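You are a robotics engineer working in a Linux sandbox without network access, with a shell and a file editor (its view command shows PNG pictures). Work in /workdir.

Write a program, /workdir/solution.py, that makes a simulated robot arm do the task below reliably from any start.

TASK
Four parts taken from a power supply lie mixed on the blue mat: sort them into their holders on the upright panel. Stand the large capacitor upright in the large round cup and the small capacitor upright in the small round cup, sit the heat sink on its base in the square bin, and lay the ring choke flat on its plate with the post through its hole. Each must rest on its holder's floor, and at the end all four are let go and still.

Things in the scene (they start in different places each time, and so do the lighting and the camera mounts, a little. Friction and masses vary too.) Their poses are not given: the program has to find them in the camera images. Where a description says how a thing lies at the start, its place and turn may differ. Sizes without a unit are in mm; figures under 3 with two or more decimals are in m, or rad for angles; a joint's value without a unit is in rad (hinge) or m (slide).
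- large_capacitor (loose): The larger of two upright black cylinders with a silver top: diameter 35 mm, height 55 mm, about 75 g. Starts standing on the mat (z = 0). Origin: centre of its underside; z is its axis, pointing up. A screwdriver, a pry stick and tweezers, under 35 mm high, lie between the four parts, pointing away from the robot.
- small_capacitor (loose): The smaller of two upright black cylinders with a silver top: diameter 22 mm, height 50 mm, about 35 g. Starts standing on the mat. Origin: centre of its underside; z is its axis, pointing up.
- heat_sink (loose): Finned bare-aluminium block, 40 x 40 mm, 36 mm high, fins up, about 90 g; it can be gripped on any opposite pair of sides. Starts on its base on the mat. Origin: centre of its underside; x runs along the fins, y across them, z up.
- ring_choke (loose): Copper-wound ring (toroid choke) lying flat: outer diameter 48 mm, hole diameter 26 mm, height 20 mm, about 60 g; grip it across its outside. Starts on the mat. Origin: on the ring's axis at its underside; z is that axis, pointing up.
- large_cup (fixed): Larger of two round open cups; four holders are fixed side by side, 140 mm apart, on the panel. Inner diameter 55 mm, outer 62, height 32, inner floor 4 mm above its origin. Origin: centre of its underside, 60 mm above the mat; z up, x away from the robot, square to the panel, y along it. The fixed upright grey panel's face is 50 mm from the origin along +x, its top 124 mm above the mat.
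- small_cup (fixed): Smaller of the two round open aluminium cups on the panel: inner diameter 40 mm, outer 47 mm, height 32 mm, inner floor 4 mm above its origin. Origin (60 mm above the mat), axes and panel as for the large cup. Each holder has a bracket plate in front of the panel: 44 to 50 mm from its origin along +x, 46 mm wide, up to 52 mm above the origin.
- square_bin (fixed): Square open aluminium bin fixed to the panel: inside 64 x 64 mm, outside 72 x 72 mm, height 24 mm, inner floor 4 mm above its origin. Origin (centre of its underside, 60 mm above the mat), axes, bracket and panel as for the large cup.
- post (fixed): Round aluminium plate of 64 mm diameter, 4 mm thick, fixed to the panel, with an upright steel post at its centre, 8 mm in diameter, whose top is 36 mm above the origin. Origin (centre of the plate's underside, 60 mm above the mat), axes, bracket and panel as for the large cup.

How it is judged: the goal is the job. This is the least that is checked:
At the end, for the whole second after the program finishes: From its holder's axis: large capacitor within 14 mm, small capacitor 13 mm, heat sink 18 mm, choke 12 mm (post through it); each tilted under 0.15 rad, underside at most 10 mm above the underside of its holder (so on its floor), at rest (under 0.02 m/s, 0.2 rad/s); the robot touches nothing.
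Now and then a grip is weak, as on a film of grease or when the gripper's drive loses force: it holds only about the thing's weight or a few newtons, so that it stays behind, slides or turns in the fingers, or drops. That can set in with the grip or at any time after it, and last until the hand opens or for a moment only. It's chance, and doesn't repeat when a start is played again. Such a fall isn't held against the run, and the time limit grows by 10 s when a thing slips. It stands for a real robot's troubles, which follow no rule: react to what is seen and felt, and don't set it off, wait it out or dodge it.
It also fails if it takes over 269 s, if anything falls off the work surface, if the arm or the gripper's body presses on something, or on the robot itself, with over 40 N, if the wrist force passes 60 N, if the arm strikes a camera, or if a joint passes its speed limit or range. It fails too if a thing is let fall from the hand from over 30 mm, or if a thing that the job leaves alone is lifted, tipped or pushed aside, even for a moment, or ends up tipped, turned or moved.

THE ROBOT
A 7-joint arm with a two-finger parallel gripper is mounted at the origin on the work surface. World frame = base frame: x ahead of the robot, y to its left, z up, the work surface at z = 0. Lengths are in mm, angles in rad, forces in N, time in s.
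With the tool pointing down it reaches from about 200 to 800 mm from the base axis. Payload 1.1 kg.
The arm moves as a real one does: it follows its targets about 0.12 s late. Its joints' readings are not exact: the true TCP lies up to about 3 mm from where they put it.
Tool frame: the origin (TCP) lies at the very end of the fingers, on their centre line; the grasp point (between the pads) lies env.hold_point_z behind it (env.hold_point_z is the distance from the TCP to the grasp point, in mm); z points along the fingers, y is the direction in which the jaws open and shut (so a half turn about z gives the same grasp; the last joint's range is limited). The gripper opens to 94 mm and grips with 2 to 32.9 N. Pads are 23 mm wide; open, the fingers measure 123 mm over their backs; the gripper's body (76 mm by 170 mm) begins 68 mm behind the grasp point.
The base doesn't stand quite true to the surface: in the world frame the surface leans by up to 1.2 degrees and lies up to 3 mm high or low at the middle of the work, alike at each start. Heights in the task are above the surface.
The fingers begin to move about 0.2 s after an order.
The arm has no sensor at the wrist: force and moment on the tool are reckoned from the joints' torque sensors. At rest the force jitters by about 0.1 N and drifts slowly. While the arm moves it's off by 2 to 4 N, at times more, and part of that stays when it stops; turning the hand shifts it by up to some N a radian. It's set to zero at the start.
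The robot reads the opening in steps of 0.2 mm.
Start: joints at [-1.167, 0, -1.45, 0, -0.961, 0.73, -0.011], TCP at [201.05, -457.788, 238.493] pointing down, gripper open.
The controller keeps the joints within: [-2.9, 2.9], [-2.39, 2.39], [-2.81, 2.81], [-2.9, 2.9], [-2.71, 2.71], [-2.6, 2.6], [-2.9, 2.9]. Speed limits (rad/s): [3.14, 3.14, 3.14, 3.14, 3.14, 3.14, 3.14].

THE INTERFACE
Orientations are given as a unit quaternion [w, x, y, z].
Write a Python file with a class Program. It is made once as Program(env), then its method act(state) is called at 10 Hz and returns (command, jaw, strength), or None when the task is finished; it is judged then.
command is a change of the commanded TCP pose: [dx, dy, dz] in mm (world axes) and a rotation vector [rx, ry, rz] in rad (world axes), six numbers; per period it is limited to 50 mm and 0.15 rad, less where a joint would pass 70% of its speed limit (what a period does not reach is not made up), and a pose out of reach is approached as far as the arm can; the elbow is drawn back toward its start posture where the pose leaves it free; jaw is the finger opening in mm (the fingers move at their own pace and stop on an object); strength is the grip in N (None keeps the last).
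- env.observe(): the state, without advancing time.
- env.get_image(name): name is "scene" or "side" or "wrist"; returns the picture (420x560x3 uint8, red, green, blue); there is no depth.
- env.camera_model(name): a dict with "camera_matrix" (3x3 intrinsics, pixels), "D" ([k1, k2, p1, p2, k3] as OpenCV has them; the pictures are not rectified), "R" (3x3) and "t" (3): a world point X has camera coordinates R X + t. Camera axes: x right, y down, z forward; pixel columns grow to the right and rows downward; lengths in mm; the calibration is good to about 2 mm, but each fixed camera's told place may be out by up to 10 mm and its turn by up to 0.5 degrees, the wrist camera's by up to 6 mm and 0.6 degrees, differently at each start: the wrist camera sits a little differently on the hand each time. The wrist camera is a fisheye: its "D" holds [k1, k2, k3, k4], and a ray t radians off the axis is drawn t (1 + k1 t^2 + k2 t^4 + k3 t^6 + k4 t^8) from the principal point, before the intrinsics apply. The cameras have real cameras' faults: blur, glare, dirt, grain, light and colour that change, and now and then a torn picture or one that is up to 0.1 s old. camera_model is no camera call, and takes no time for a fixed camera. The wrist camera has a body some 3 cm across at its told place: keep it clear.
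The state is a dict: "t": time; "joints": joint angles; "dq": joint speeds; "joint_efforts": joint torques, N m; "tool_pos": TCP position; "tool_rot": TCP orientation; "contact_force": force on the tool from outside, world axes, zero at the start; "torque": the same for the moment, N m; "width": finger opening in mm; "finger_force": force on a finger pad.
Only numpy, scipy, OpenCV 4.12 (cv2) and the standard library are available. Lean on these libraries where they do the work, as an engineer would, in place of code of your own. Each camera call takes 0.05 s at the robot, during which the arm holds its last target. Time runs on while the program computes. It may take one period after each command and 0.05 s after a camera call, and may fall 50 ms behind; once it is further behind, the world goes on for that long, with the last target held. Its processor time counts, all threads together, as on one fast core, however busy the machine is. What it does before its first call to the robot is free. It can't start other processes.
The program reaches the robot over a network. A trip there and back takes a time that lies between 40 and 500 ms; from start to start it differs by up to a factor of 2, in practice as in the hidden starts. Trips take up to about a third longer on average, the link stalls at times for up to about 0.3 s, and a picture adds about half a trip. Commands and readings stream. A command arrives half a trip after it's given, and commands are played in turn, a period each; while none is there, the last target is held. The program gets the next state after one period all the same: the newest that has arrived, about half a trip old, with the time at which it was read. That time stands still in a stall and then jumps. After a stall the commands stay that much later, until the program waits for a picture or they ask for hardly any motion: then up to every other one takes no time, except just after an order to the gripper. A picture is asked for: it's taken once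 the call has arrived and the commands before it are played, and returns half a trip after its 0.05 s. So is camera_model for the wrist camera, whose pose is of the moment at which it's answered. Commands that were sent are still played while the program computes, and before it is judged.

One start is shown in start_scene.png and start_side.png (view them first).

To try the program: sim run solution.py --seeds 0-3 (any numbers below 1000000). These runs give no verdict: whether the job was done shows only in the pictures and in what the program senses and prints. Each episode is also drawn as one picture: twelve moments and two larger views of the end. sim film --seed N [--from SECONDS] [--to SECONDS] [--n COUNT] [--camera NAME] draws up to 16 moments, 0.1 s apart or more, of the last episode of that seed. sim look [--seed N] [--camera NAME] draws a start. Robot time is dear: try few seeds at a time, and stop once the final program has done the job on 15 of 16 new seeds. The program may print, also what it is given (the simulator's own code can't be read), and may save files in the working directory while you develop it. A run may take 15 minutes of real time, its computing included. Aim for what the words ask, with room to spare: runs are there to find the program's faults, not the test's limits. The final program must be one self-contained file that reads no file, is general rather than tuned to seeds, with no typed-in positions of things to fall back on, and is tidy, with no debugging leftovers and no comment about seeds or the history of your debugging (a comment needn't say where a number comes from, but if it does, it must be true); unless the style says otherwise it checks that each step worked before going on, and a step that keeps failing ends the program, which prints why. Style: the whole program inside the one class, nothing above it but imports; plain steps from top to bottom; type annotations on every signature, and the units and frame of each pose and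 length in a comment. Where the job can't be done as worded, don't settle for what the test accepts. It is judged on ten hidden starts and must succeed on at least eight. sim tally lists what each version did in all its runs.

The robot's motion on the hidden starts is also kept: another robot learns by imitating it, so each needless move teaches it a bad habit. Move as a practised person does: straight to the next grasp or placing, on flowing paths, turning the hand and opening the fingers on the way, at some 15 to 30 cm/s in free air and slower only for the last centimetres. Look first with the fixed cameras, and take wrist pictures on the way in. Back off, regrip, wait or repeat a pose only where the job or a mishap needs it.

```bash
cd /workdir; ls -la; sim --help; nproc; python3 -c "import cv2,scipy,numpy;print(cv2.__version__,scipy.__version__,numpy.__version__)"
```

View /workdir/start_scene.png

View /workdir/start_side.png

```text
total 704
drwxr-xr-x  3 agent agent   4096 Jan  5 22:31 .
drwxr-xr-x 23 root  root    4096 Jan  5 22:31 ..
drwxr-xr-x  2 agent agent   4096 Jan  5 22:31 pics
-rw-r--r--  1 agent agent 429159 Jan  1  1970 start_scene.png
-rw-r--r--  1 agent agent 276463 Jan  1  1970 start_side.png
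usage: sim [-h] {run,look,film,tally} ...

positional arguments:
  {run,look,film,tally}

options:
  -h, --help            show this help message and exit
4
4.12.0 1.16.1 2.3.5
```

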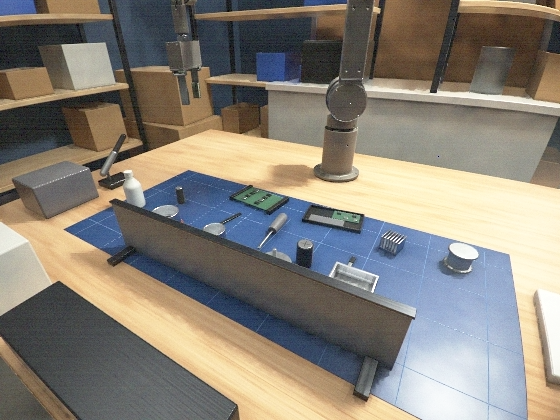

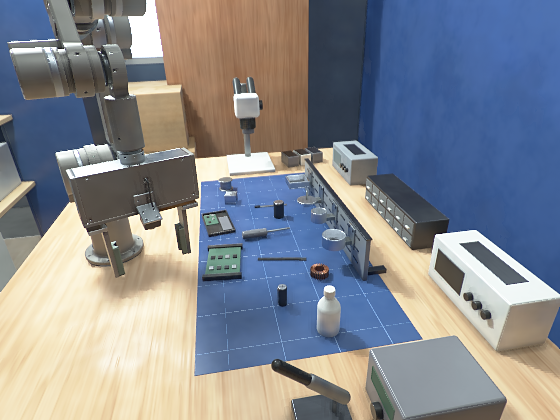

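```bash
cd /workdir; for c in run look film tally; do sim $c --help; done; ls pics; for s in 1 2 3; do sim look --seed $s; done; ls pics
```

```text
usage: sim run [-h] [--seeds SEEDS] [--film] program

positional arguments:
  program

options:
  -h, --help     show this help message and exit
  --seeds SEEDS
  --film
usage: sim look [-h] [--seed SEED] [--camera CAMERA]

options:
  -h, --help       show this help message and exit
  --seed SEED
  --camera CAMERA
usage: sim film [-h] [--seed SEED] [--from START] [--to STOP] [--n N]
                [--camera CAMERA]

options:
  -h, --help       show this help message and exit
  --seed SEED
  --from START
  --to STOP
  --n N
  --camera CAMERA
usage: sim tally [-h] [program]

positional arguments:
  program

options:
  -h, --help  show this help message and exit
picture: /workdir/pics/look_1.png
picture: /workdir/pics/look_2.png
picture: /workdir/pics/look_3.png
look_1.png
look_2.png
look_3.png
```

View /workdir/pics/look_1.png

View /workdir/pics/look_2.png

View /workdir/pics/look_3.png

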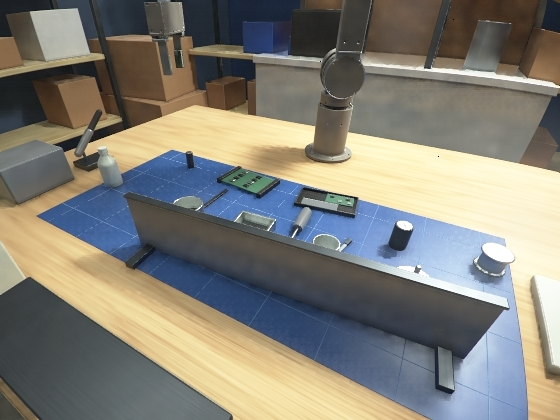

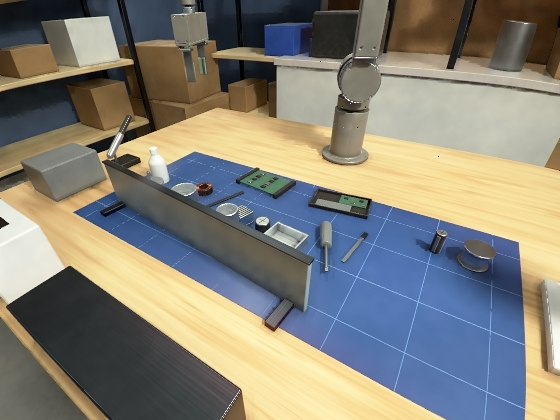

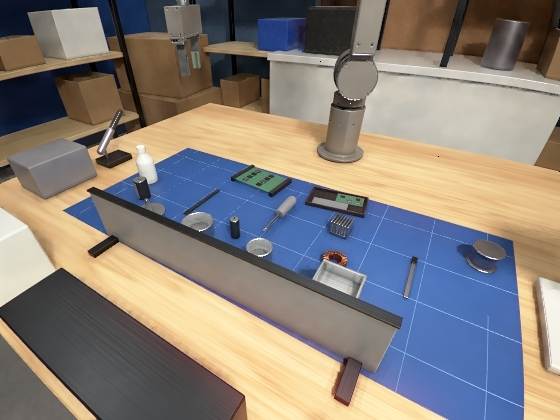

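```bash
cd /workdir; mkdir -p data; cat > probe0.py <<'E'
import numpy as np, cv2, pickle
np.set_printoptions(precision=4,suppress=True)
class Program:
    def __init__(s,env):
        s.env=env
        print([a for a in dir(env) if not a.startswith('_')], env.hold_point_z)
    def act(s,st):
        print(st)
        for n in ['scene','side','wrist']:
            im=s.env.get_image(n); print(s.env.observe()['t']); m=s.env.camera_model(n); print(n,m, s.env.observe()['t'])
            print('C',-np.array(m['R']).T@np.array(m['t']))
            cv2.imwrite(f'data/p0_{n}.png',im[...,::-1])
        return None
E
sim run probe0.py --seeds 0; ls data pics
```

```text
seed 0: ran (4.38 s)
  peaks (forces smoothed over 0.04 s; joint_speed as a share of its limit): {'wrist_N': 0.02, 'joint_speed': 0.0}
  printed:
    ['MotionError', 'camera_model', 'get_image', 'hold_point_z', 'observe'] 11.5
    {'t': 0.0, 'joints': array([-1.1675,  0.001 , -1.4515,  0.0001, -0.9613,  0.7296, -0.0105]), 'dq': array([-0.0011, -0.0003, -0.001 , -0.0003,  0.0009,  0.0014, -0.0001]), 'joint_efforts': array([ -0.2789, -15.4245,  15.8286,  -0.4827,   1.3933,  -0.0226,
             0.0427]), 'tool_pos': array([ 200.9176, -457.374 ,  237.6892]), 'tool_rot': array([-0.0007,  0.5468,  0.8373,  0.0005]), 'contact_force': array([0., 0., 0.]), 'torque': array([-0.002 , -0.0013, -0.003 ]), 'finger_force': 0.0, 'width': 93.992}
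    0.575
    scene {'camera_matrix': array([[285.3025,   0.    , 263.1288],
           [  0.    , 284.13  , 215.7475],
           [  0.    ,   0.    ,   1.    ]]), 'D': array([ 0.023, -0.038,  0.   ,  0.   ,  0.   ]), 'R': array([[-0.5385,  0.8424,  0.0197],
           [ 0.52  ,  0.3506, -0.7789],
           [-0.6631, -0.4091, -0.6268]]), 't': array([ 256.032 , -215.9048,  996.5223])} 0.575
    C [910.908  267.7262 451.4346]
    1.4333
    side {'camera_matrix': array([[375.6856,   0.    , 279.9244],
           [  0.    , 375.6856, 211.04  ],
           [  0.    ,   0.    ,   1.    ]]), 'D': array([0., 0., 0., 0., 0.]), 'R': array([[ 0.984 , -0.1776,  0.0105],
           [-0.063 , -0.4028, -0.9131],
           [ 0.1664,  0.8979, -0.4076]]), 't': array([-504.5497,   91.1594, 1081.7159])} 1.4333
    C [  322.2347 -1024.1667   529.3742]
    2.225
    wrist {'camera_matrix': array([[366.8875,   0.    , 279.5   ],
           [  0.    , 366.625 , 209.5   ],
           [  0.    ,   0.    ,   1.    ]]), 'D': array([-0.012,  0.   ,  0.   ,  0.   ]), 'R': array([[-0.9157, -0.4019, -0.0011],
           [-0.3851,  0.8765,  0.2891],
           [-0.1152,  0.2651, -0.9573]]), 't': array([ 16.3456, 441.3382, 540.5994])} 2.7917
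    C [ 247.1699 -523.5705  389.9683]
1 run
data:
p0_scene.png
p0_side.png
p0_wrist.png

pics:
look_1.png
look_2.png
look_3.png
```

View /workdir/data/p0_wrist.png

```bash
cd /workdir; for s in 1 2 3 4 5 6; do sim look --seed $s --camera side; done; ls pics; python3 -c "
import numpy as np
from scipy.spatial.transform import Rotation as R
np.set_printoptions(precision=3,suppress=True)
T=R.from_quat([-0.0007,  0.5468,  0.8373,  0.0005],scalar_first=True).as_matrix();print(T)
print(T.T@(np.array([ 247.1699,-523.5705,389.9683])-[200.9176, -457.374 ,  237.6892]))
print(np.array([[-0.9157, -0.4019, -0.0011],[-0.3851,  0.8765,  0.2891],[-0.1152,  0.2651, -0.9573]])@T)
"
```

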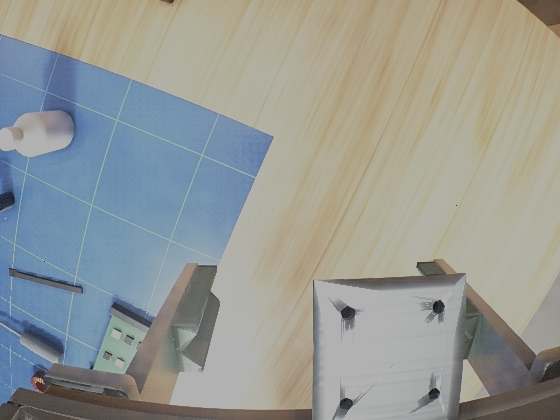

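```text
picture: /workdir/pics/look_4.png
picture: /workdir/pics/look_5.png
picture: /workdir/pics/look_6.png
picture: /workdir/pics/look_7.png
picture: /workdir/pics/look_8.png
picture: /workdir/pics/look_9.png
look_1.png
look_2.png
look_3.png
look_4.png
look_5.png
look_6.png
look_7.png
look_8.png
look_9.png
[[-0.402  0.916 -0.001]
 [ 0.916  0.402  0.002]
 [ 0.002  0.    -1.   ]]
[ -78.945   15.746 -152.414]
[[ 0.    -1.     0.001]
 [ 0.958 -0.    -0.287]
 [ 0.287  0.001  0.958]]
```

```bash
cd /workdir; python3 -c "
import cv2,numpy as np
ims=[cv2.resize(cv2.imread(f'pics/look_{i}.png')[130:390,150:430],None,fx=2.2,fy=2.2,interpolation=cv2.INTER_CUBIC) for i in range(4,10)]
cv2.imwrite('v.png',np.vstack([np.hstack(ims[:3]),np.hstack(ims[3:])]))
cv2.imwrite('v2.png',cv2.resize(cv2.imread('start_side.png')[90:300,40:240],None,fx=4,fy=4,interpolation=cv2.INTER_CUBIC))
"
```

View /workdir/v.png

View /workdir/v2.png

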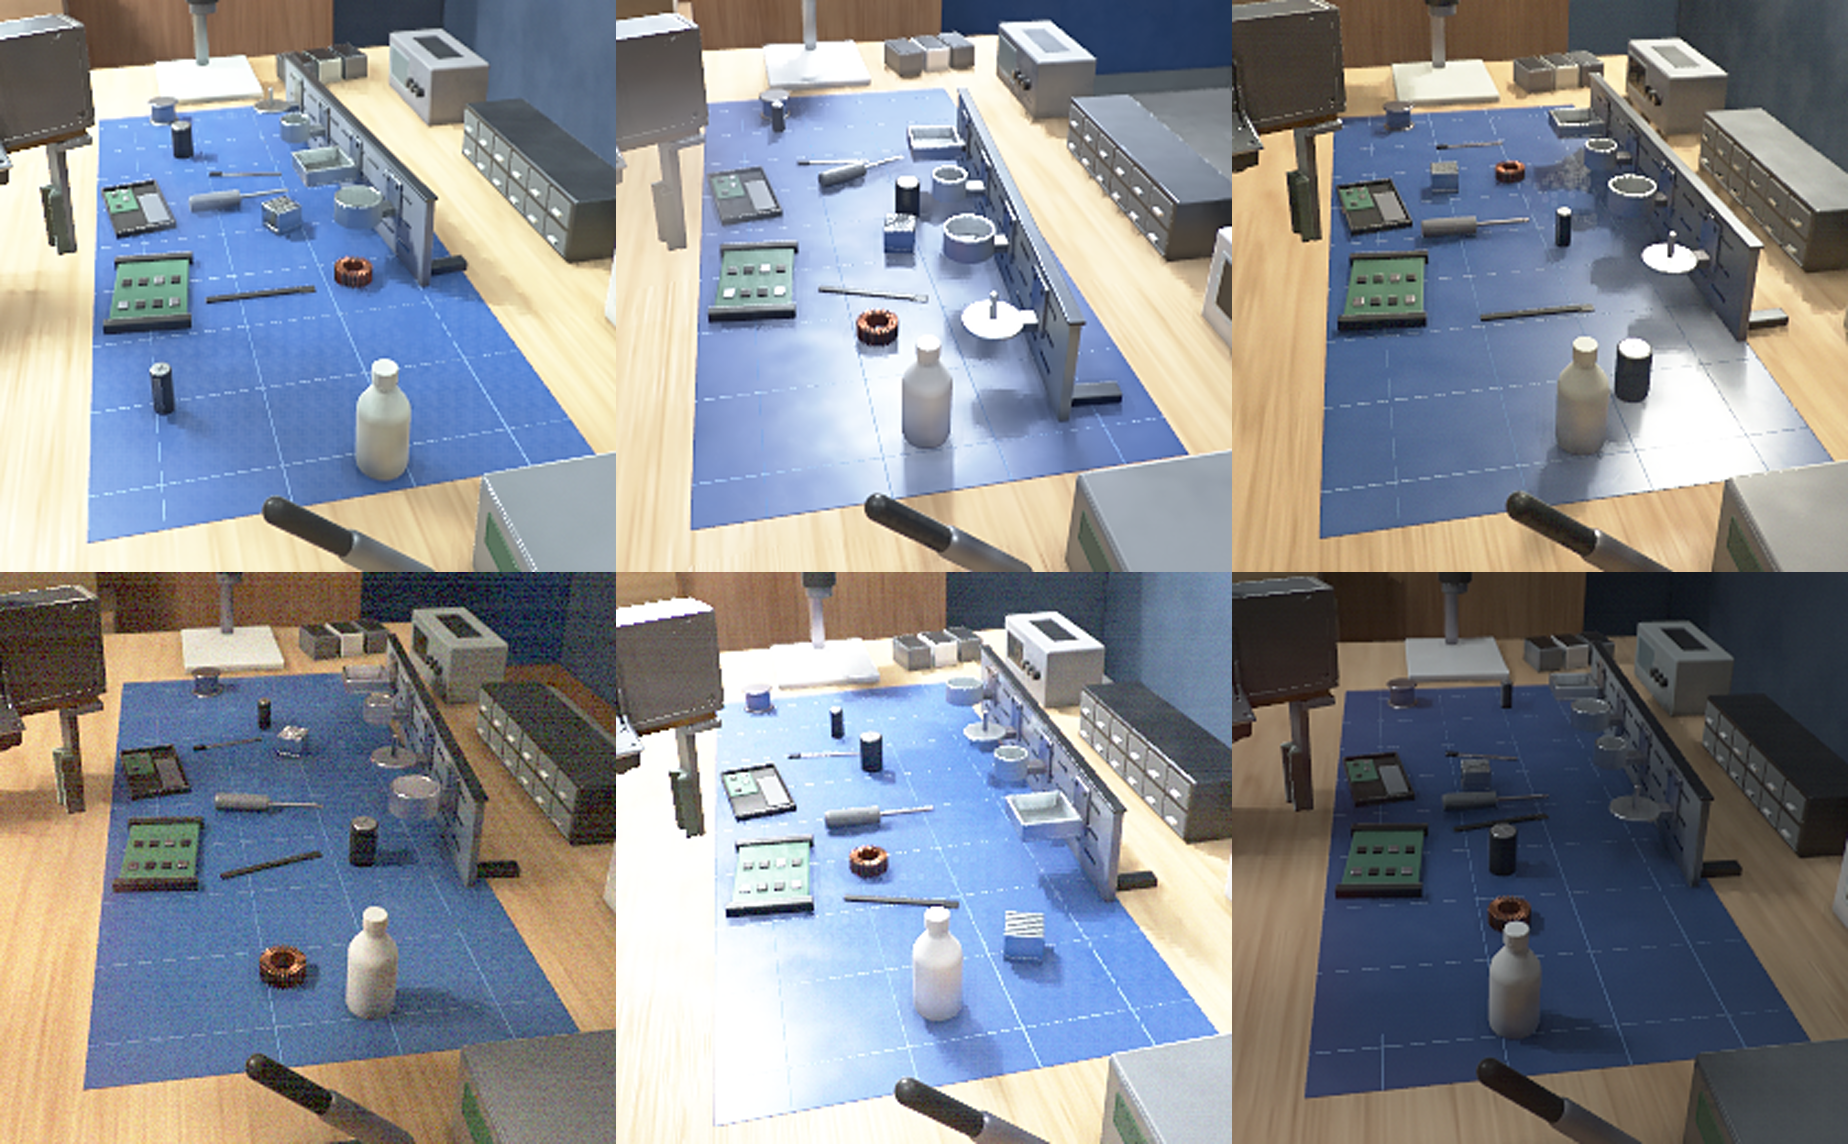

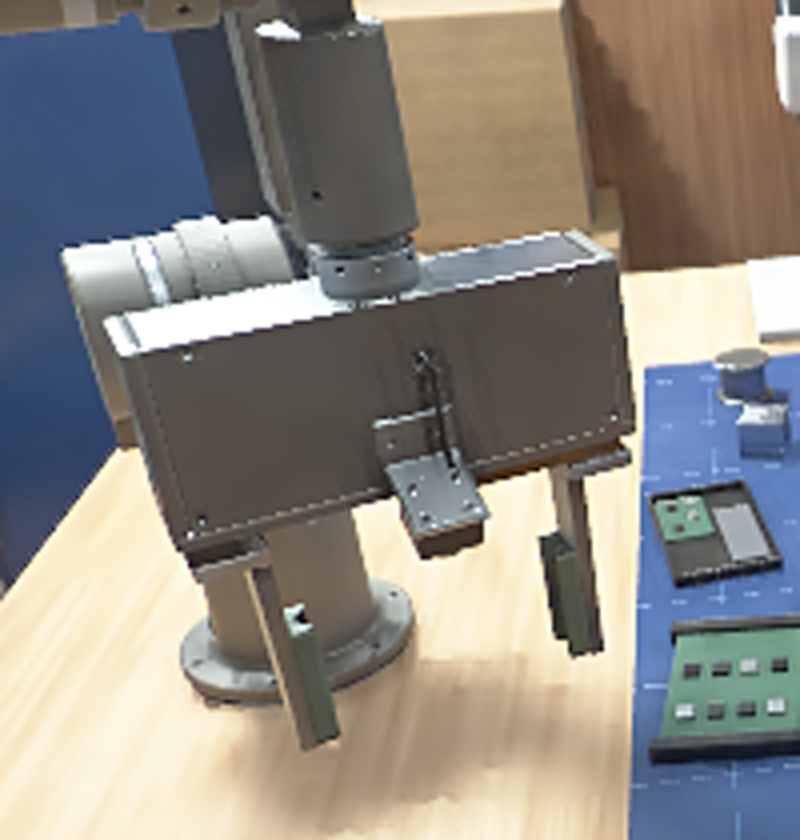

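```bash
cd /workdir; cat > probe1.py <<'E'
import numpy as np, cv2, pickle, time, os
class Program:
    def __init__(s,env): s.env=env
    def act(s,st):
        d={'st':st}
        for n in ['scene','side','wrist']:
            d[n]=(s.env.get_image(n),s.env.camera_model(n))
        k='%08d'%(abs(int(d['side'][1]['t'][0]*1e5))%10**8)
        pickle.dump(d,open(f'data/tmp_{k}.pkl','wb')); print('KEY',k)
        return None
E
sim run probe1.py --seeds 0-23 > log1.txt; python3 - <<'E'
import re,os
t=open('/workdir/log1.txt').read()
for s,T,k in re.findall(r'seed (\d+): ran \(([\d.]+) s\).*?KEY (\d+)',t,re.S):
    os.rename(f'/workdir/data/tmp_{k}.pkl',f'/workdir/data/start_{s}.pkl'); print(s,T,end='; ')
import pickle,numpy as np,cv2
from scipy.spatial.transform import Rotation as R
np.set_printoptions(precision=3,suppress=True,linewidth=200)
ims=[]
for s in range(24):
    d=pickle.load(open(f'/workdir/data/start_{s}.pkl','rb'));m=d['wrist'][1];st=d['st']
    T=R.from_quat(st['tool_rot'],scalar_first=True).as_matrix()
    if s<8: print(T.T@(-m['R'].T@m['t']-st['tool_pos']),R.from_matrix(m['R']@T).as_rotvec(),m['camera_matrix'][[0,1,0,1],[0,1,2,2]],m['D'], -d['side'][1]['R'].T@d['side'][1]['t'],-d['scene'][1]['R'].T@d['scene'][1]['t'])
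    ims.append(d['wrist'][0][...,::-1])
cv2.imwrite('/workdir/v.png',np.vstack([np.hstack(ims[i*3:i*3+3]) for i in range(3)]))
E
```

View /workdir/v.png

```text
0 4.38; 1 4.3; 2 3.98; 3 3.37; 4 3.57; 5 3.43; 6 3.46; 7 3.38; 8 4.37; 9 4.26; 10 4.22; 11 4.33; 12 4.28; 13 3.85; 14 4.31; 15 4.31; 16 4.3; 17 3.43; 18 4.37; 19 4.44; 20 3.51; 21 4.31; 22 3.72; 23 3.53; [ -78.935   15.751 -152.418] [ 0.23  -0.228  1.559] [366.887 366.625 279.5   209.5  ] [-0.012  0.     0.     0.   ] [  322.235 -1024.167   529.374] [910.908 267.726 451.435]
[ -78.942   15.746 -152.436] [ 0.23  -0.228  1.559] [366.887 366.625 279.5   209.5  ] [-0.012  0.     0.     0.   ] [  321.798 -1010.481   544.479] [915.756 248.122 408.963]
[ -78.948   15.736 -152.43 ] [ 0.23  -0.228  1.559] [366.887 366.625 279.5   209.5  ] [-0.012  0.     0.     0.   ] [  319.006 -1004.426   567.017] [929.073 277.379 433.521]
[ -78.939   15.741 -152.435] [ 0.23  -0.228  1.559] [366.887 366.625 279.5   209.5  ] [-0.012  0.     0.     0.   ] [ 301.671 -996.519  532.218] [929.587 262.82  434.869]
[ -78.938   15.736 -152.432] [ 0.23  -0.228  1.559] [366.887 366.625 279.5   209.5  ] [-0.012  0.     0.     0.   ] [  337.136 -1039.221   558.818] [926.706 286.641 438.273]
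[ -78.942   15.746 -152.422] [ 0.23  -0.228  1.559] [366.887 366.625 279.5   209.5  ] [-0.012  0.     0.     0.   ] [  302.565 -1014.298   551.94 ] [919.27  258.29  435.563]
[ -78.95    15.753 -152.431] [ 0.23  -0.228  1.559] [366.887 366.625 279.5   209.5  ] [-0.012  0.     0.     0.   ] [  320.62  -1020.1     545.838] [913.573 265.418 443.392]
[ -78.937   15.755 -152.435] [ 0.23  -0.228  1.559] [366.887 366.625 279.5   209.5  ] [-0.012  0.     0.     0.   ] [  302.64  -1026.543   552.068] [904.406 254.479 409.626]
```

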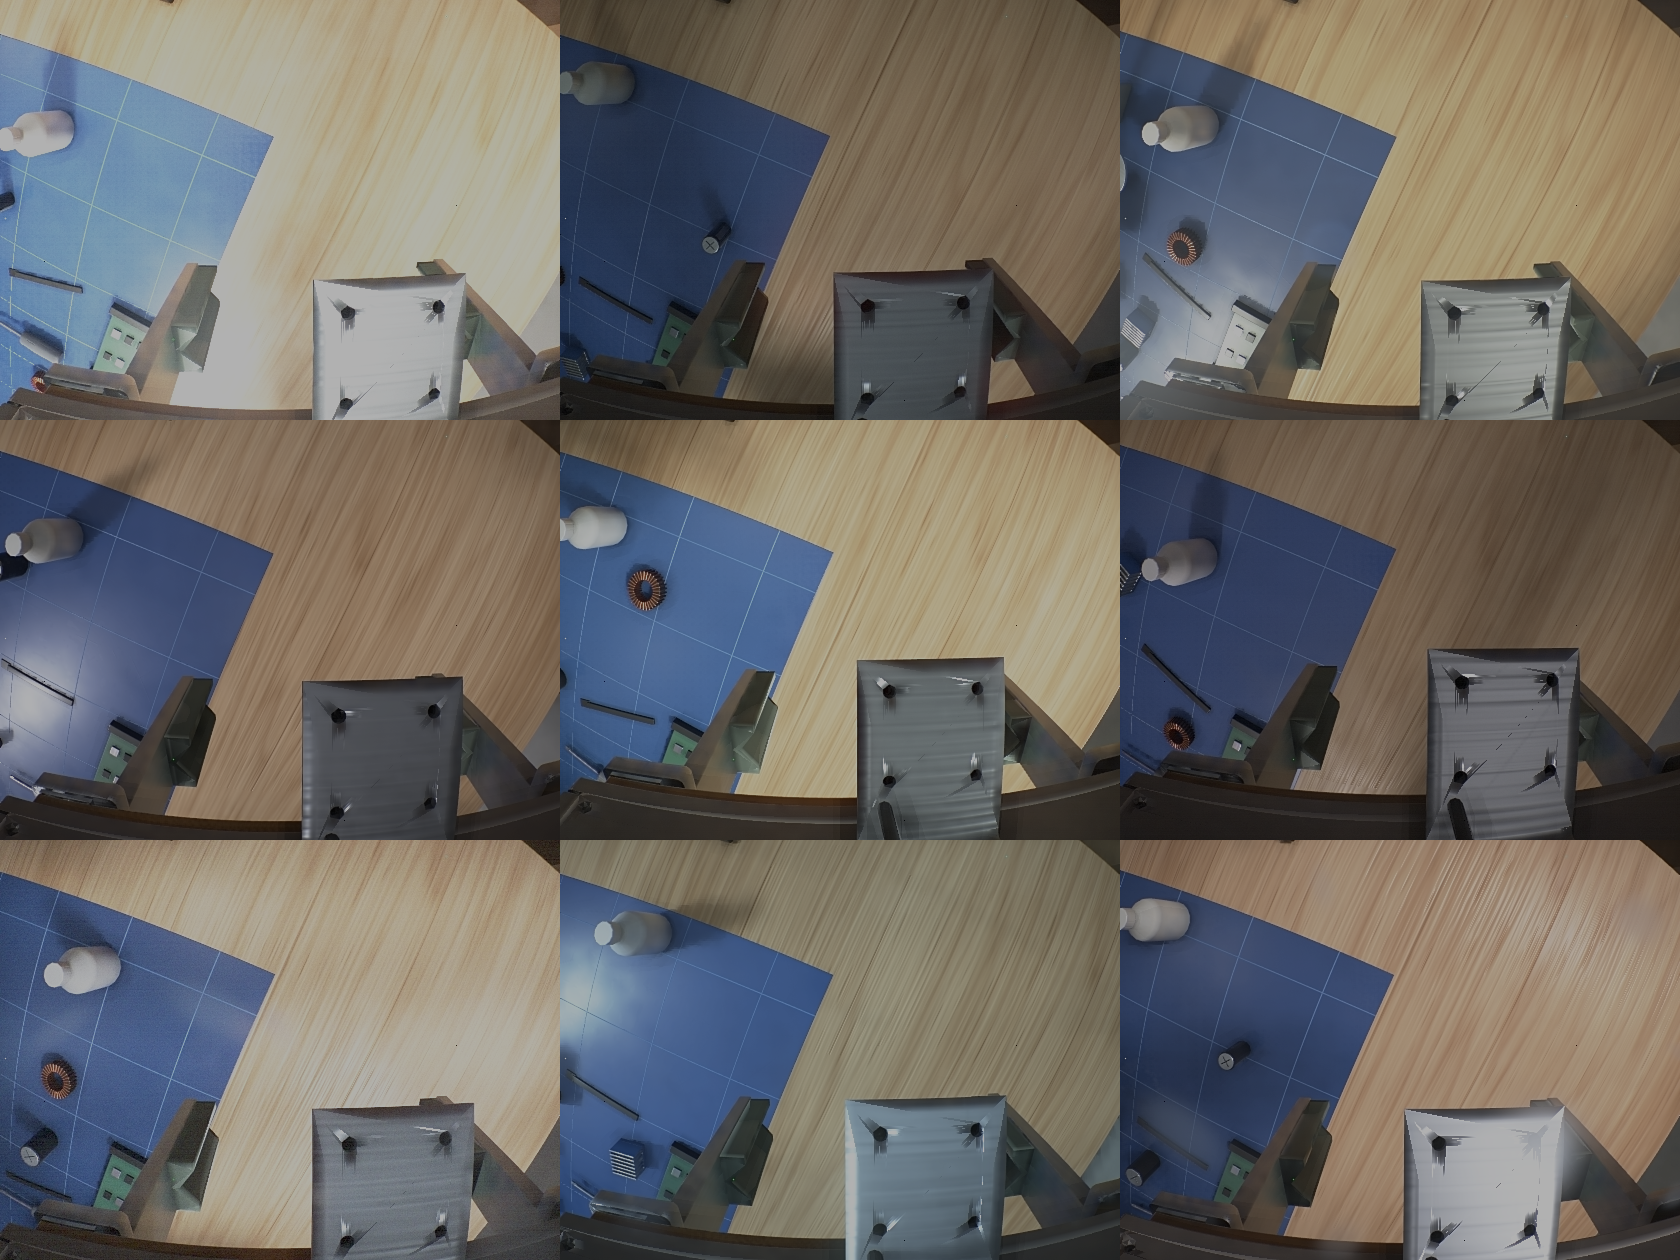

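```bash
cd /workdir; cat > probe2.py <<'E'
import numpy as np, cv2, pickle
from scipy.spatial.transform import Rotation as R
def rot(a,tx=0,ty=0):
    a=np.radians(a);c,s=np.cos(a),np.sin(a)
    return R.from_matrix(np.array([[-c,-s,0],[-s,c,0],[0,0,-1.]]).T)*R.from_rotvec(np.radians([tx,ty,0]))
P=[(350,-350,200,-40,0,0),(400,-250,160,20,0,0),(420,-150,220,45,15,0),(450,-100,150,-70,0,0),(420,0,260,0,0,-20),(450,100,150,70,0,0),(420,150,220,-20,-20,0),(420,280,150,30,0,0),(520,150,190,0,0,0),(520,0,190,0,0,15),(520,-150,190,0,0,0)]
class Program:
    def __init__(s,env): s.env=env; s.g=None; s.log=[]; s.v=[]
    def act(s,st):
        s.st=st; s.log.append(st)
        if s.g is None: s.g=s.run()
        return next(s.g,None)
    def snap(s):
        im=s.env.get_image('wrist'); s.v.append((im,s.env.observe()))
    def run(s):
        p=s.st['tool_pos'].copy(); r=R.from_quat(s.st['tool_rot'],scalar_first=True); s.snap()
        for q in P:
            p1=np.array(q[:3],float); r1=rot(*q[3:]); w=(r1*r.inv()).as_rotvec()
            n=int(max(np.linalg.norm(p1-p)/16,np.linalg.norm(w)/0.08))+3
            u=np.diff((1-np.cos(np.linspace(0,np.pi,n+1)))/2)
            for k in u: yield np.r_[(p1-p)*k,w*k],94,None
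            p,r=p1,r1
            for _ in range(4): yield np.zeros(6),94,None
            t=s.st['t']; s.snap(); o=s.v[-1][1]
            print(round(t,2),round(o['t'],2),(o['tool_pos']-p).round(2),o['joints'].round(2),o['contact_force'].round(1))
        k='%08d'%(abs(int(s.env.camera_model('side')['t'][0]*1e5))%10**8)
        pickle.dump((s.v,s.log),open(f'data/tmp_{k}.pkl','wb')); print('KEY',k)
E
sim run probe2.py --seeds 3-5 | tee log2.txt; python3 - <<'E'
import re,os,pickle,cv2,numpy as np
t=open('/workdir/log2.txt').read()
for s,T,k in re.findall(r'seed (\d+): ran \(([\d.]+) s\).*?KEY (\d+)',t,re.S):
    os.rename(f'/workdir/data/tmp_{k}.pkl',f'/workdir/data/survey_{s}.pkl')
v,l=pickle.load(open('/workdir/data/survey_4.pkl','rb'))
ims=[a[0][...,::-1] for a in v]
cv2.imwrite('/workdir/v.png',np.vstack([np.hstack(ims[i*3:i*3+3]) for i in range(4)]))
E
```

View /workdir/v.png

```text
seed 3: ran (30.54 s)
  peaks (forces smoothed over 0.04 s; joint_speed as a share of its limit): {'wrist_N': 0.58, 'joint_speed': 0.35}
  printed:
    2.19 2.78 [ 0.17 -0.3   0.8 ] [-0.8  -0.01 -1.54  0.   -0.94  0.67 -0.1 ] [-2.  -0.4 -1.5]
    4.79 5.38 [-0.06 -0.95  0.9 ] [-0.57 -0.05 -1.66  0.   -0.94  0.59 -0.92] [-2.1 -0.2 -2.4]
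    6.77 7.32 [ 0.29 -0.24  0.96] [-0.23 -0.38 -1.84 -0.13 -0.99  0.47 -1.02] [-3.2 -1.9 -1.9]
    10.57 11.17 [-0.03 -0.51  0.76] [-0.23 -0.08 -1.71 -0.   -0.94  0.57  0.99] [-0.2 -0.6 -1.4]
    13.38 13.96 [ 0.25 -0.49  0.88] [-0.02 -0.58 -1.9   0.01 -1.04  0.43 -0.02] [-1.2  0.1 -1.2]
    16.12 16.75 [-0.   -0.37  0.82] [ 0.2  -0.08 -1.71  0.   -0.94  0.57 -1.02] [-3.8 -2.1 -1.2]
    19.45 20.02 [ 0.25 -0.49  0.89] [ 0.04 -0.33 -1.82  0.32 -1.01  0.51  0.4 ] [-0.5  0.1 -0.3]
    21.83 22.41 [ 0.1  -0.5   0.88] [ 0.58  0.04 -1.59 -0.   -0.9   0.6   0.05] [-2.2 -0.8 -1.2]
    24.12 24.7 [ 0.19 -0.78  0.87] [ 0.27  0.13 -1.43 -0.   -0.89  0.7   0.27] [-2.9  0.6 -1.3]
    26.3 26.88 [ 0.02 -0.47  0.95] [-0.01  0.31 -1.22 -0.   -0.94  0.92 -0.01] [-1.2  0.  -1.2]
    28.48 29.07 [ 0.03 -0.66  0.69] [-0.29  0.13 -1.43  0.   -0.89  0.7  -0.29] [-1.   0.4 -1.5]
    KEY 49381259
seed 4: ran (31.21 s)
  peaks (forces smoothed over 0.04 s; joint_speed as a share of its limit): {'wrist_N': 0.57, 'joint_speed': 0.35}
  printed:
    2.23 2.88 [ 0.15 -0.31  0.8 ] [-0.8  -0.01 -1.54  0.   -0.94  0.67 -0.1 ] [1.2 0.2 1.1]
    4.88 5.5 [-0.08 -0.92  0.83] [-0.57 -0.05 -1.66  0.   -0.94  0.59 -0.92] [5.8 0.2 0.1]
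    6.92 7.54 [ 0.27 -0.29  0.88] [-0.24 -0.38 -1.84 -0.13 -0.99  0.47 -1.02] [7.2 0.9 0.7]
    10.74 11.38 [-0.04 -0.51  0.75] [-0.23 -0.08 -1.71 -0.   -0.94  0.57  0.99] [0.3 2.1 0.7]
    13.58 14.21 [ 0.24 -0.46  0.88] [-0.02 -0.58 -1.9   0.01 -1.04  0.43 -0.02] [ 5.  -0.5  0.4]
    16.4 17.05 [ 0.02 -0.37  0.82] [ 0.2  -0.08 -1.71  0.   -0.94  0.57 -1.02] [6.9 2.3 0.1]
    19.74 20.39 [ 0.24 -0.48  0.88] [ 0.04 -0.33 -1.82  0.32 -1.01  0.51  0.4 ] [ 3.4 -0.3 -1.4]
    22.19 22.85 [ 0.11 -0.5   0.87] [ 0.58  0.04 -1.59 -0.   -0.9   0.6   0.05] [ 6.1  0.6 -0.2]
    24.56 25.21 [ 0.14 -0.61  0.87] [ 0.27  0.13 -1.43 -0.   -0.89  0.7   0.27] [4.8 0.3 0.2]
    26.81 27.48 [ 0.02 -0.49  0.95] [-0.01  0.31 -1.22 -0.   -0.94  0.92 -0.01] [4.9 0.7 0.5]
    29.07 29.73 [ 0.06 -0.63  0.68] [-0.29  0.13 -1.43  0.   -0.89  0.7  -0.29] [ 4.2 -0.2 -1.4]
    KEY 47967752
seed 5: ran (30.75 s)
  peaks (forces smoothed over 0.04 s; joint_speed as a share of its limit): {'wrist_N': 0.65, 'joint_speed': 0.35}
  printed:
    2.18 2.81 [ 0.17 -0.32  0.81] [-0.8  -0.01 -1.54  0.   -0.94  0.67 -0.1 ] [-1.  -1.3  1.2]
    4.8 5.39 [-0.06 -0.91  0.85] [-0.57 -0.05 -1.66  0.   -0.94  0.59 -0.92] [-0.9 -3.1  0.5]
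    6.8 7.38 [ 0.29 -0.29  0.88] [-0.23 -0.38 -1.84 -0.13 -0.99  0.47 -1.02] [-2.1 -4.5 -1.2]
    10.59 11.2 [-0.05 -0.49  0.73] [-0.23 -0.08 -1.71 -0.   -0.94  0.57  0.99] [ 0.9 -0.6  0.8]
    13.39 14.0 [ 0.24 -0.48  0.87] [-0.02 -0.58 -1.9   0.01 -1.04  0.43 -0.02] [-2.2 -3.5 -1.2]
    16.2 16.79 [-0.07 -0.33  0.82] [ 0.2  -0.08 -1.71  0.   -0.94  0.57 -1.02] [ 1.  -6.1  0.7]
    19.5 20.11 [ 0.24 -0.49  0.87] [ 0.04 -0.33 -1.82  0.32 -1.01  0.51  0.4 ] [-0.3 -4.1  0.8]
    21.91 22.55 [ 0.1  -0.48  0.84] [ 0.58  0.04 -1.59 -0.   -0.9   0.6   0.05] [-0.8 -4.4  0.2]
    24.25 24.88 [ 0.21 -0.78  0.87] [ 0.27  0.13 -1.43 -0.   -0.89  0.7   0.27] [-1.7 -2.5 -0.8]
    26.46 27.07 [ 0.02 -0.47  0.94] [-0.01  0.31 -1.22 -0.   -0.94  0.92 -0.01] [ 0.4 -1.7  0.8]
    28.66 29.27 [ 0.04 -0.65  0.66] [-0.29  0.13 -1.43  0.   -0.89  0.7  -0.29] [-1.4 -2.9 -0. ]
    KEY 48560241
seed 3 drawn, picture: /workdir/pics/film_28_3.png
seed 4 drawn, picture: /workdir/pics/film_28_4.png
seed 5 drawn, picture: /workdir/pics/film_28_5.png
3 run
```

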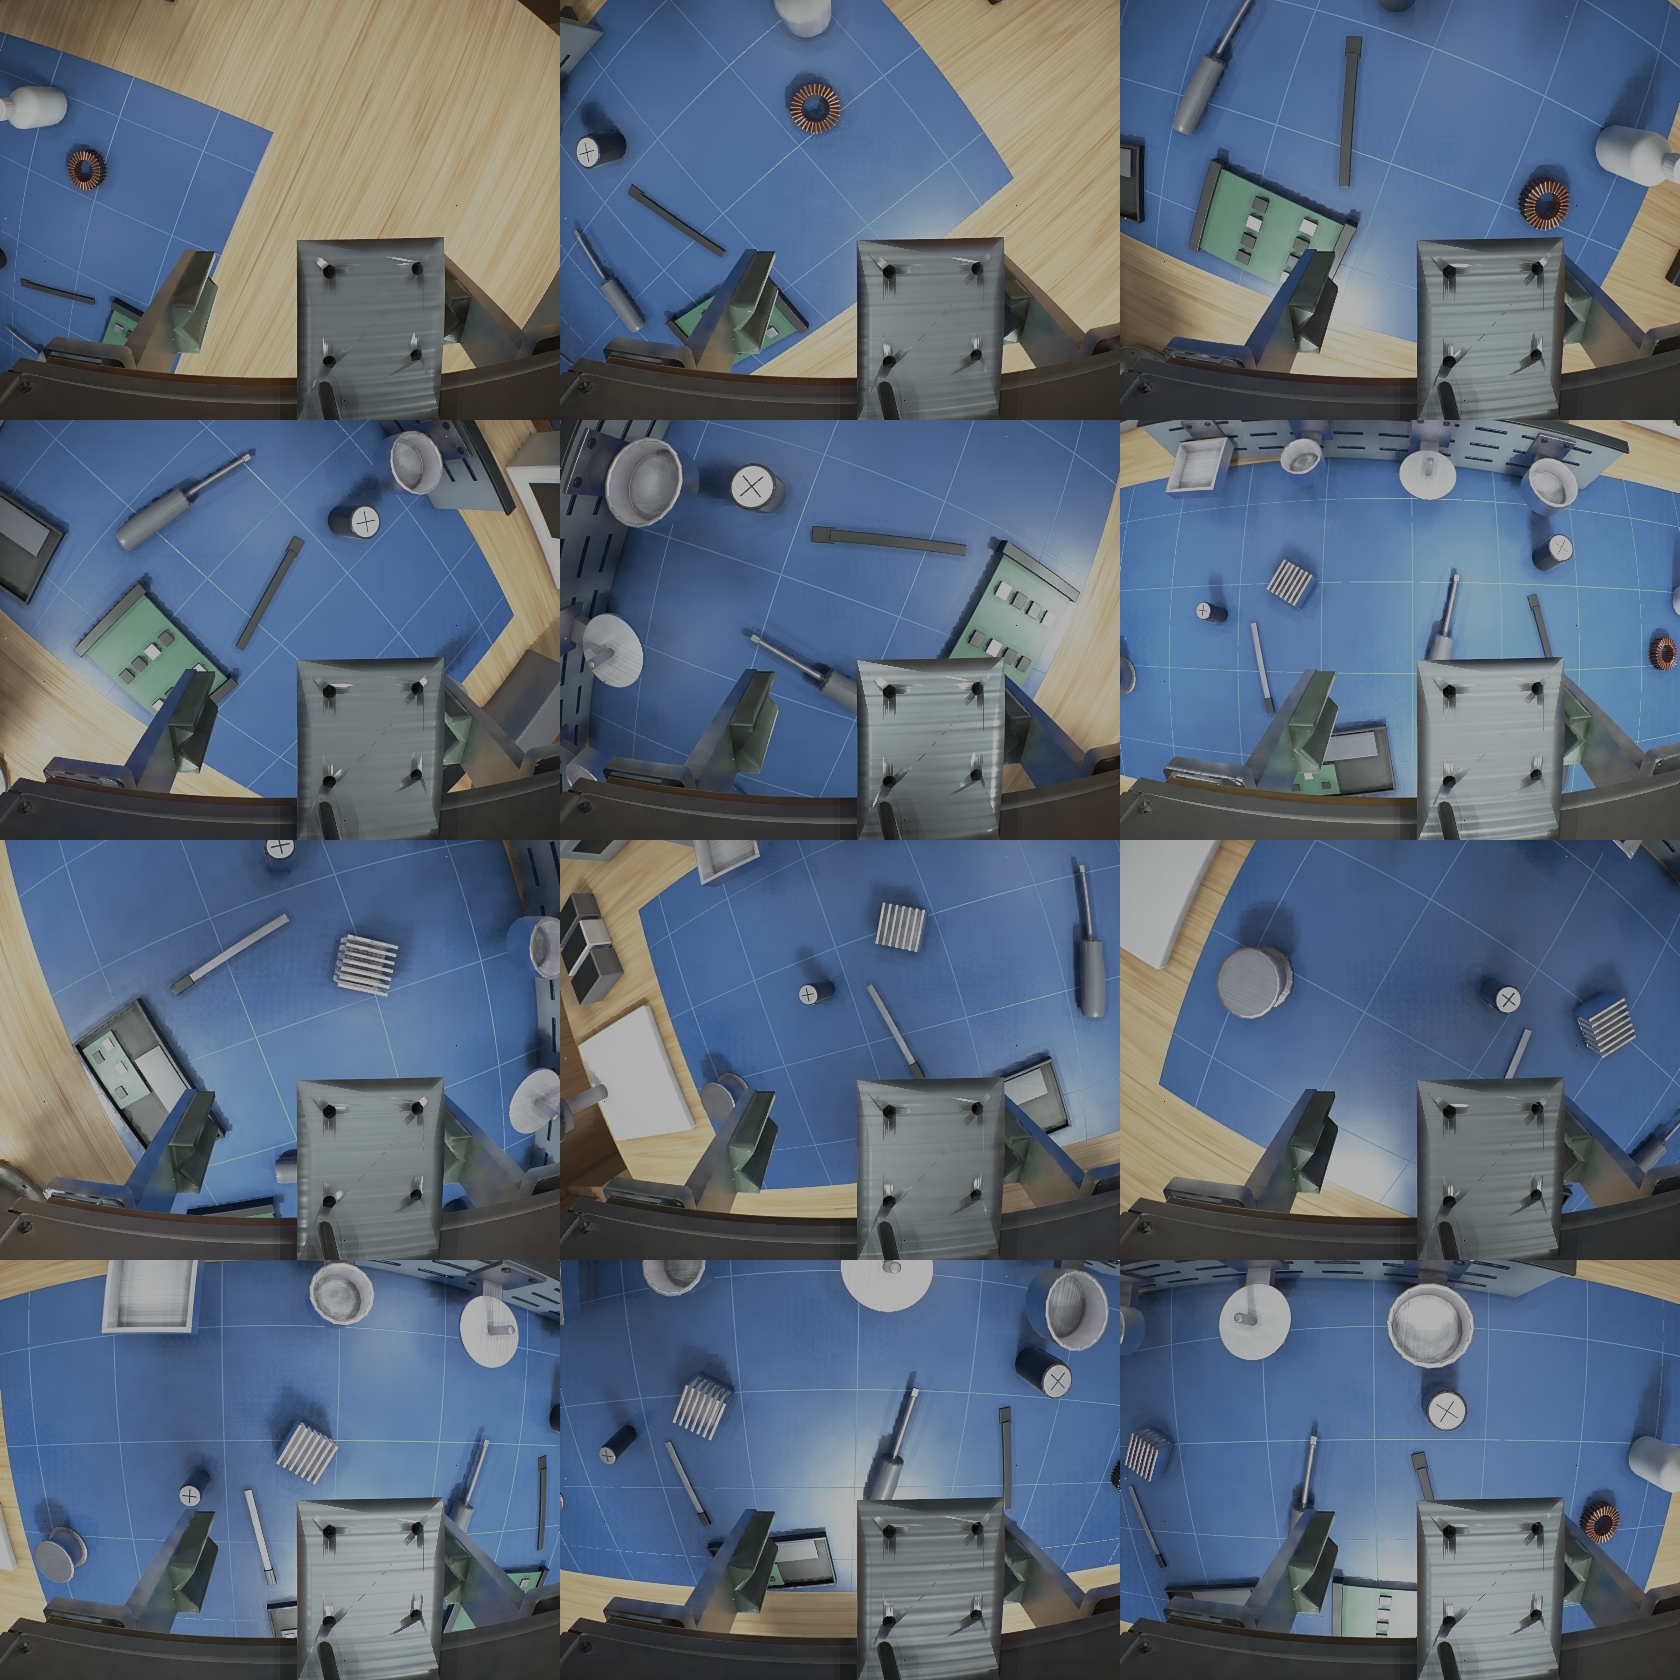

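```bash
cd /workdir; ls data | head -50 | tr '\n' ' '; cat > lib.py <<'E'
import numpy as np, cv2, pickle
from scipy.spatial.transform import Rotation as R
np.set_printoptions(precision=2,suppress=True,linewidth=200)
K=np.array([[366.8875,0,279.5],[0,366.625,209.5],[0,0,1]]);D=np.array([-0.012,0,0,0])
def load(n): return pickle.load(open(f'/workdir/data/{n}.pkl','rb'))
def TR(st): return R.from_quat(st['tool_rot'],scalar_first=True).as_matrix()
_d=load('start_1'); M0=_d['wrist'][1]['R']@TR(_d['st']); C0=np.array([-78.94,15.745,-152.43])
def mount(p): return R.from_rotvec(np.radians(p[3:6])).as_matrix()@M0, C0+p[:3]
def cam(st,p):
    M,C=mount(p);T=TR(st); return M@T.T, st['tool_pos']+T@C
def proj(c,X):
    Y=(X-c[1])@c[0].T; r=np.hypot(Y[...,0],Y[...,1]);t=np.arctan2(r,Y[...,2]);s=t*(1-.012*t*t)/np.maximum(r,1e-9)
    return Y[...,:2]*s[...,None]*[K[0,0],K[1,1]]+K[:2,2]
def rays(uv):
    n=cv2.fisheye.undistortPoints(np.asarray(uv,float).reshape(-1,1,2),K,D)[:,0]; return np.c_[n,np.ones(len(n))]
E
python3 - <<'E'
import sys;sys.path.insert(0,'/workdir')
from lib import *
v,l=load('survey_4')
xs,ys=np.mgrid[200:800,-550:550]
X=np.dstack([xs,ys,0*xs]).astype(float)
o=[]
for i in (0,5):
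    uv=proj(cam(v[i][1],np.zeros(6)),X).astype('f4'); o.append(cv2.remap(v[i][0],uv[...,0],uv[...,1],1)[...,::-1].copy())
    for x in range(200,800,100):
        for y in range(-500,550,100): cv2.circle(o[-1],(y+550,x-200),2,(0,0,255),-1)
cv2.imwrite('/workdir/v.png',np.vstack(o))
a=[cv2.resize(load(f'start_{s}')['wrist'][0][220:420,100:540,::-1],None,fx=3.5,fy=3.5,interpolation=cv2.INTER_CUBIC) for s in (2,4)]
cv2.imwrite('/workdir/v2.png',np.vstack(a))
E
```

View /workdir/v.png

View /workdir/v2.png

```text
p0_scene.png p0_side.png p0_wrist.png start_0.pkl start_1.pkl start_10.pkl start_11.pkl start_12.pkl start_13.pkl start_14.pkl start_15.pkl start_16.pkl start_17.pkl start_18.pkl start_19.pkl start_2.pkl start_20.pkl start_21.pkl start_22.pkl start_23.pkl start_3.pkl start_4.pkl start_5.pkl start_6.pkl start_7.pkl start_8.pkl start_9.pkl survey_3.pkl survey_4.pkl survey_5.pkl
```

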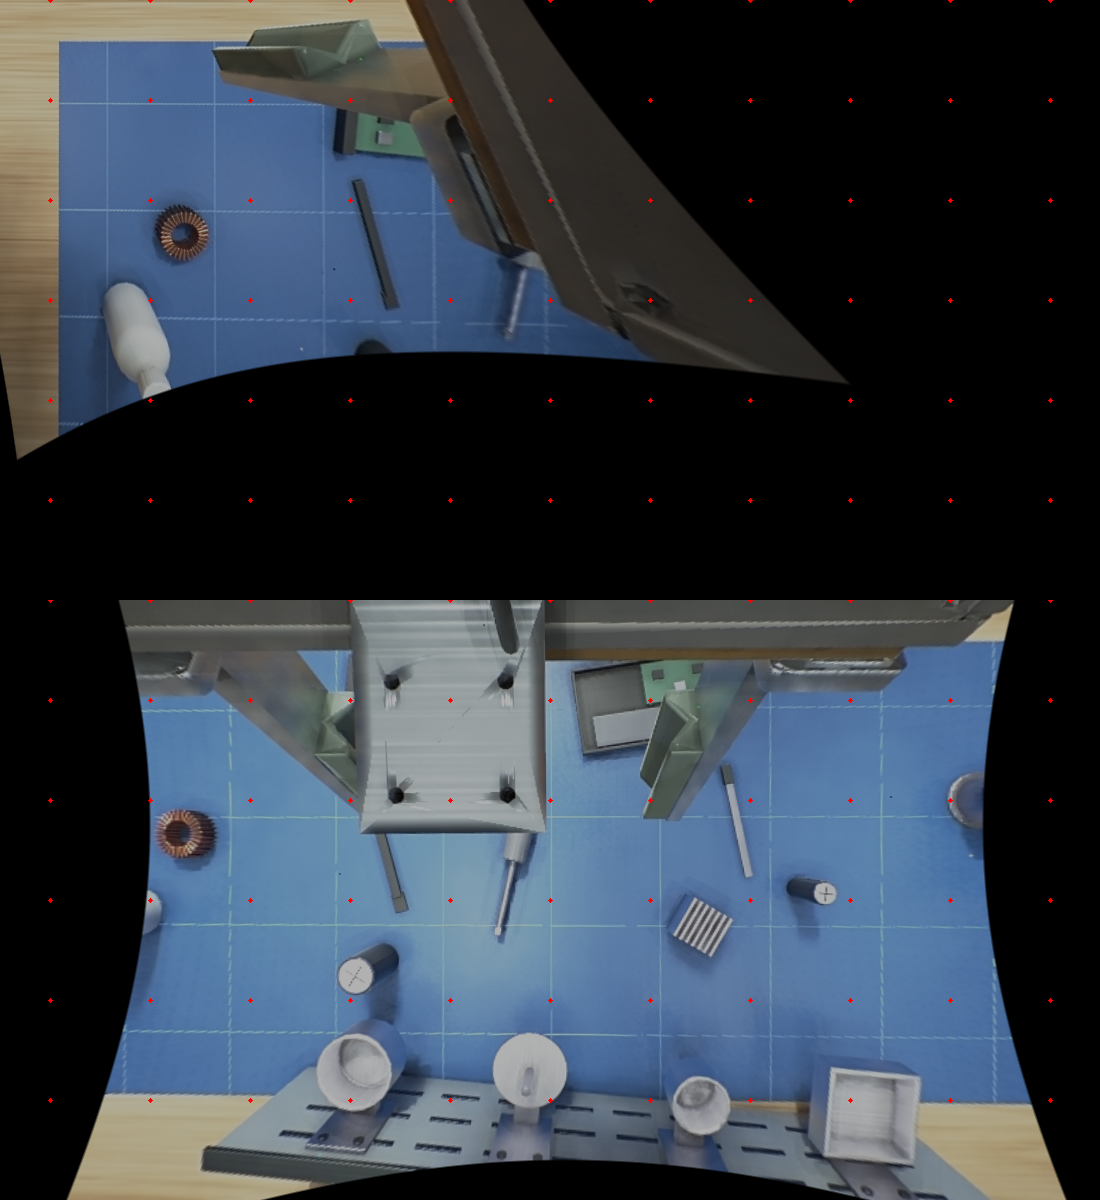

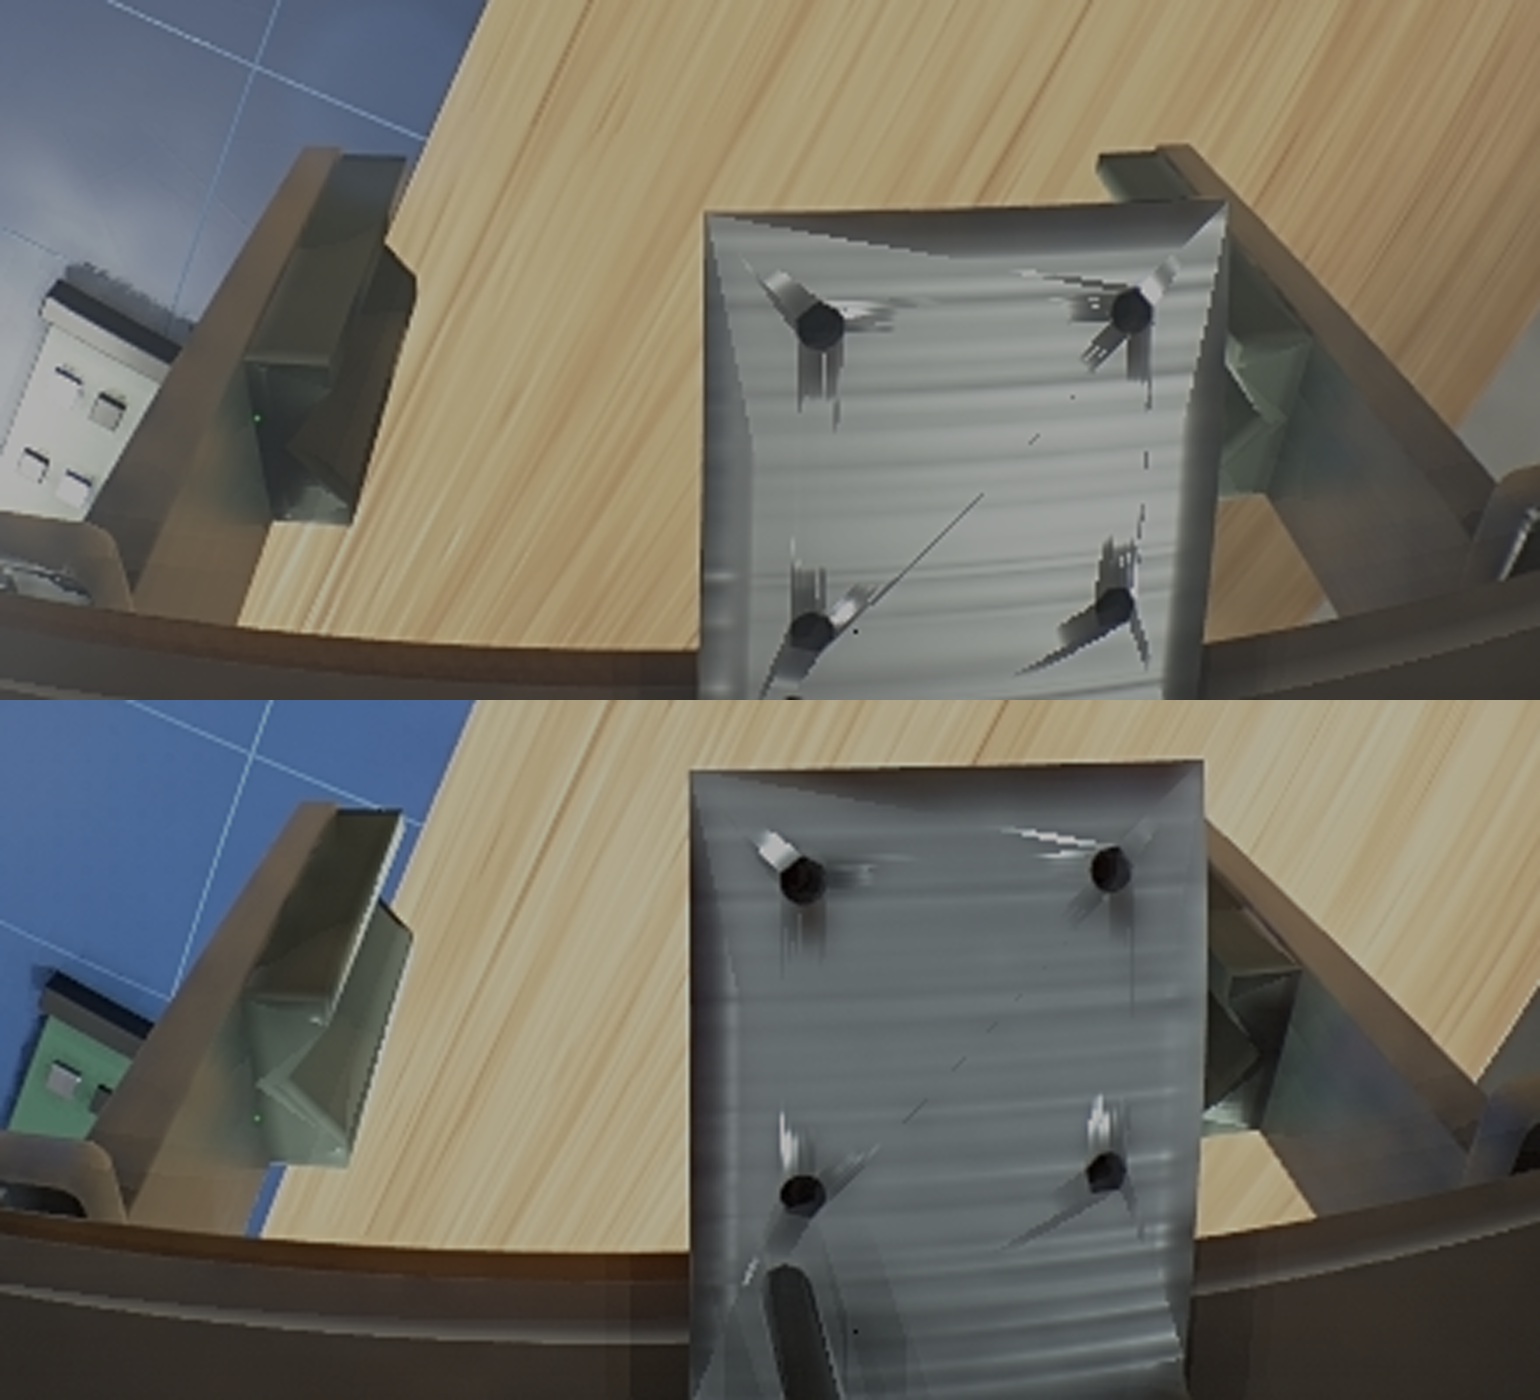

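```bash
cd /workdir; cat > ba.py <<'E'
from lib import *
from scipy.optimize import least_squares
def ridge(im):
    f=im.astype('f4'); g=f[...,1]; bg=cv2.medianBlur(im,9).astype('f4')
    r=cv2.GaussianBlur(g,(0,0),0.7)-bg[...,1]
    blue=(bg[...,2]>bg[...,0]*1.35)&(f[...,2]>f[...,0]*1.1)&(f[...,2]>bg[...,2]*.8); blue=cv2.erode(blue.astype('u1'),np.ones((9,9)))>0
    m=blue&(r>0.06*bg[...,1]+1); m[235:,120:]=0; m[330:]=0
    v,u=np.nonzero(m); return np.c_[u,v]
out={}
for s in (3,4,5):
    v,l=load(f'survey_{s}'); Rs=[rays(ridge(a[0])) for a in v]
    def res(p):
        o=[]
        for (im,st),r in zip(v,Rs):
            M,C=cam(st,p[:6]); d=r@M; n=np.array([-p[7]/1e3,-p[8]/1e3,1]); k=(np.array([480,0,p[6]])-C)@n/(d@n); X=C+d*k[:,None]
            x=X[:,0]+p[11]/1e3*X[:,1]-p[9]; y=X[:,1]-p[11]/1e3*(X[:,0]-480)-p[10]
            ex=(x+p[12]/2)%p[12]-p[12]/2; ey=(y+p[13]/2)%p[13]-p[13]/2
            o.append(np.where(abs(ex)<abs(ey),ex,ey))
        return np.concatenate(o)
    p=np.r_[np.zeros(9),415,0,0,108,110.]
    for sc in (4,2,.7): p=least_squares(res,p,loss='cauchy',f_scale=sc).x
    print(s,p,np.median(abs(res(p)))); out[s]=p
pickle.dump(out,open('data/ba.pkl','wb'))
E
python3 ba.py
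```

```text
3 [  1.8    2.1    2.52  -0.24  -0.47   0.3   -1.22   6.21  14.79 414.65  -0.11  -0.06 109.91 109.86] 0.6543371827223723
4 [  2.29   1.46  -4.36  -0.22  -0.26   0.04  -1.53   6.65  14.68 414.36  -0.24  -0.07 109.9  109.87] 0.5786750258276854
5 [  4.89   3.11  -2.06  -0.03  -0.25   0.65  -1.61   6.85  15.1  414.57  -0.02  -0.08 109.9  109.87] 0.603257052842384
```

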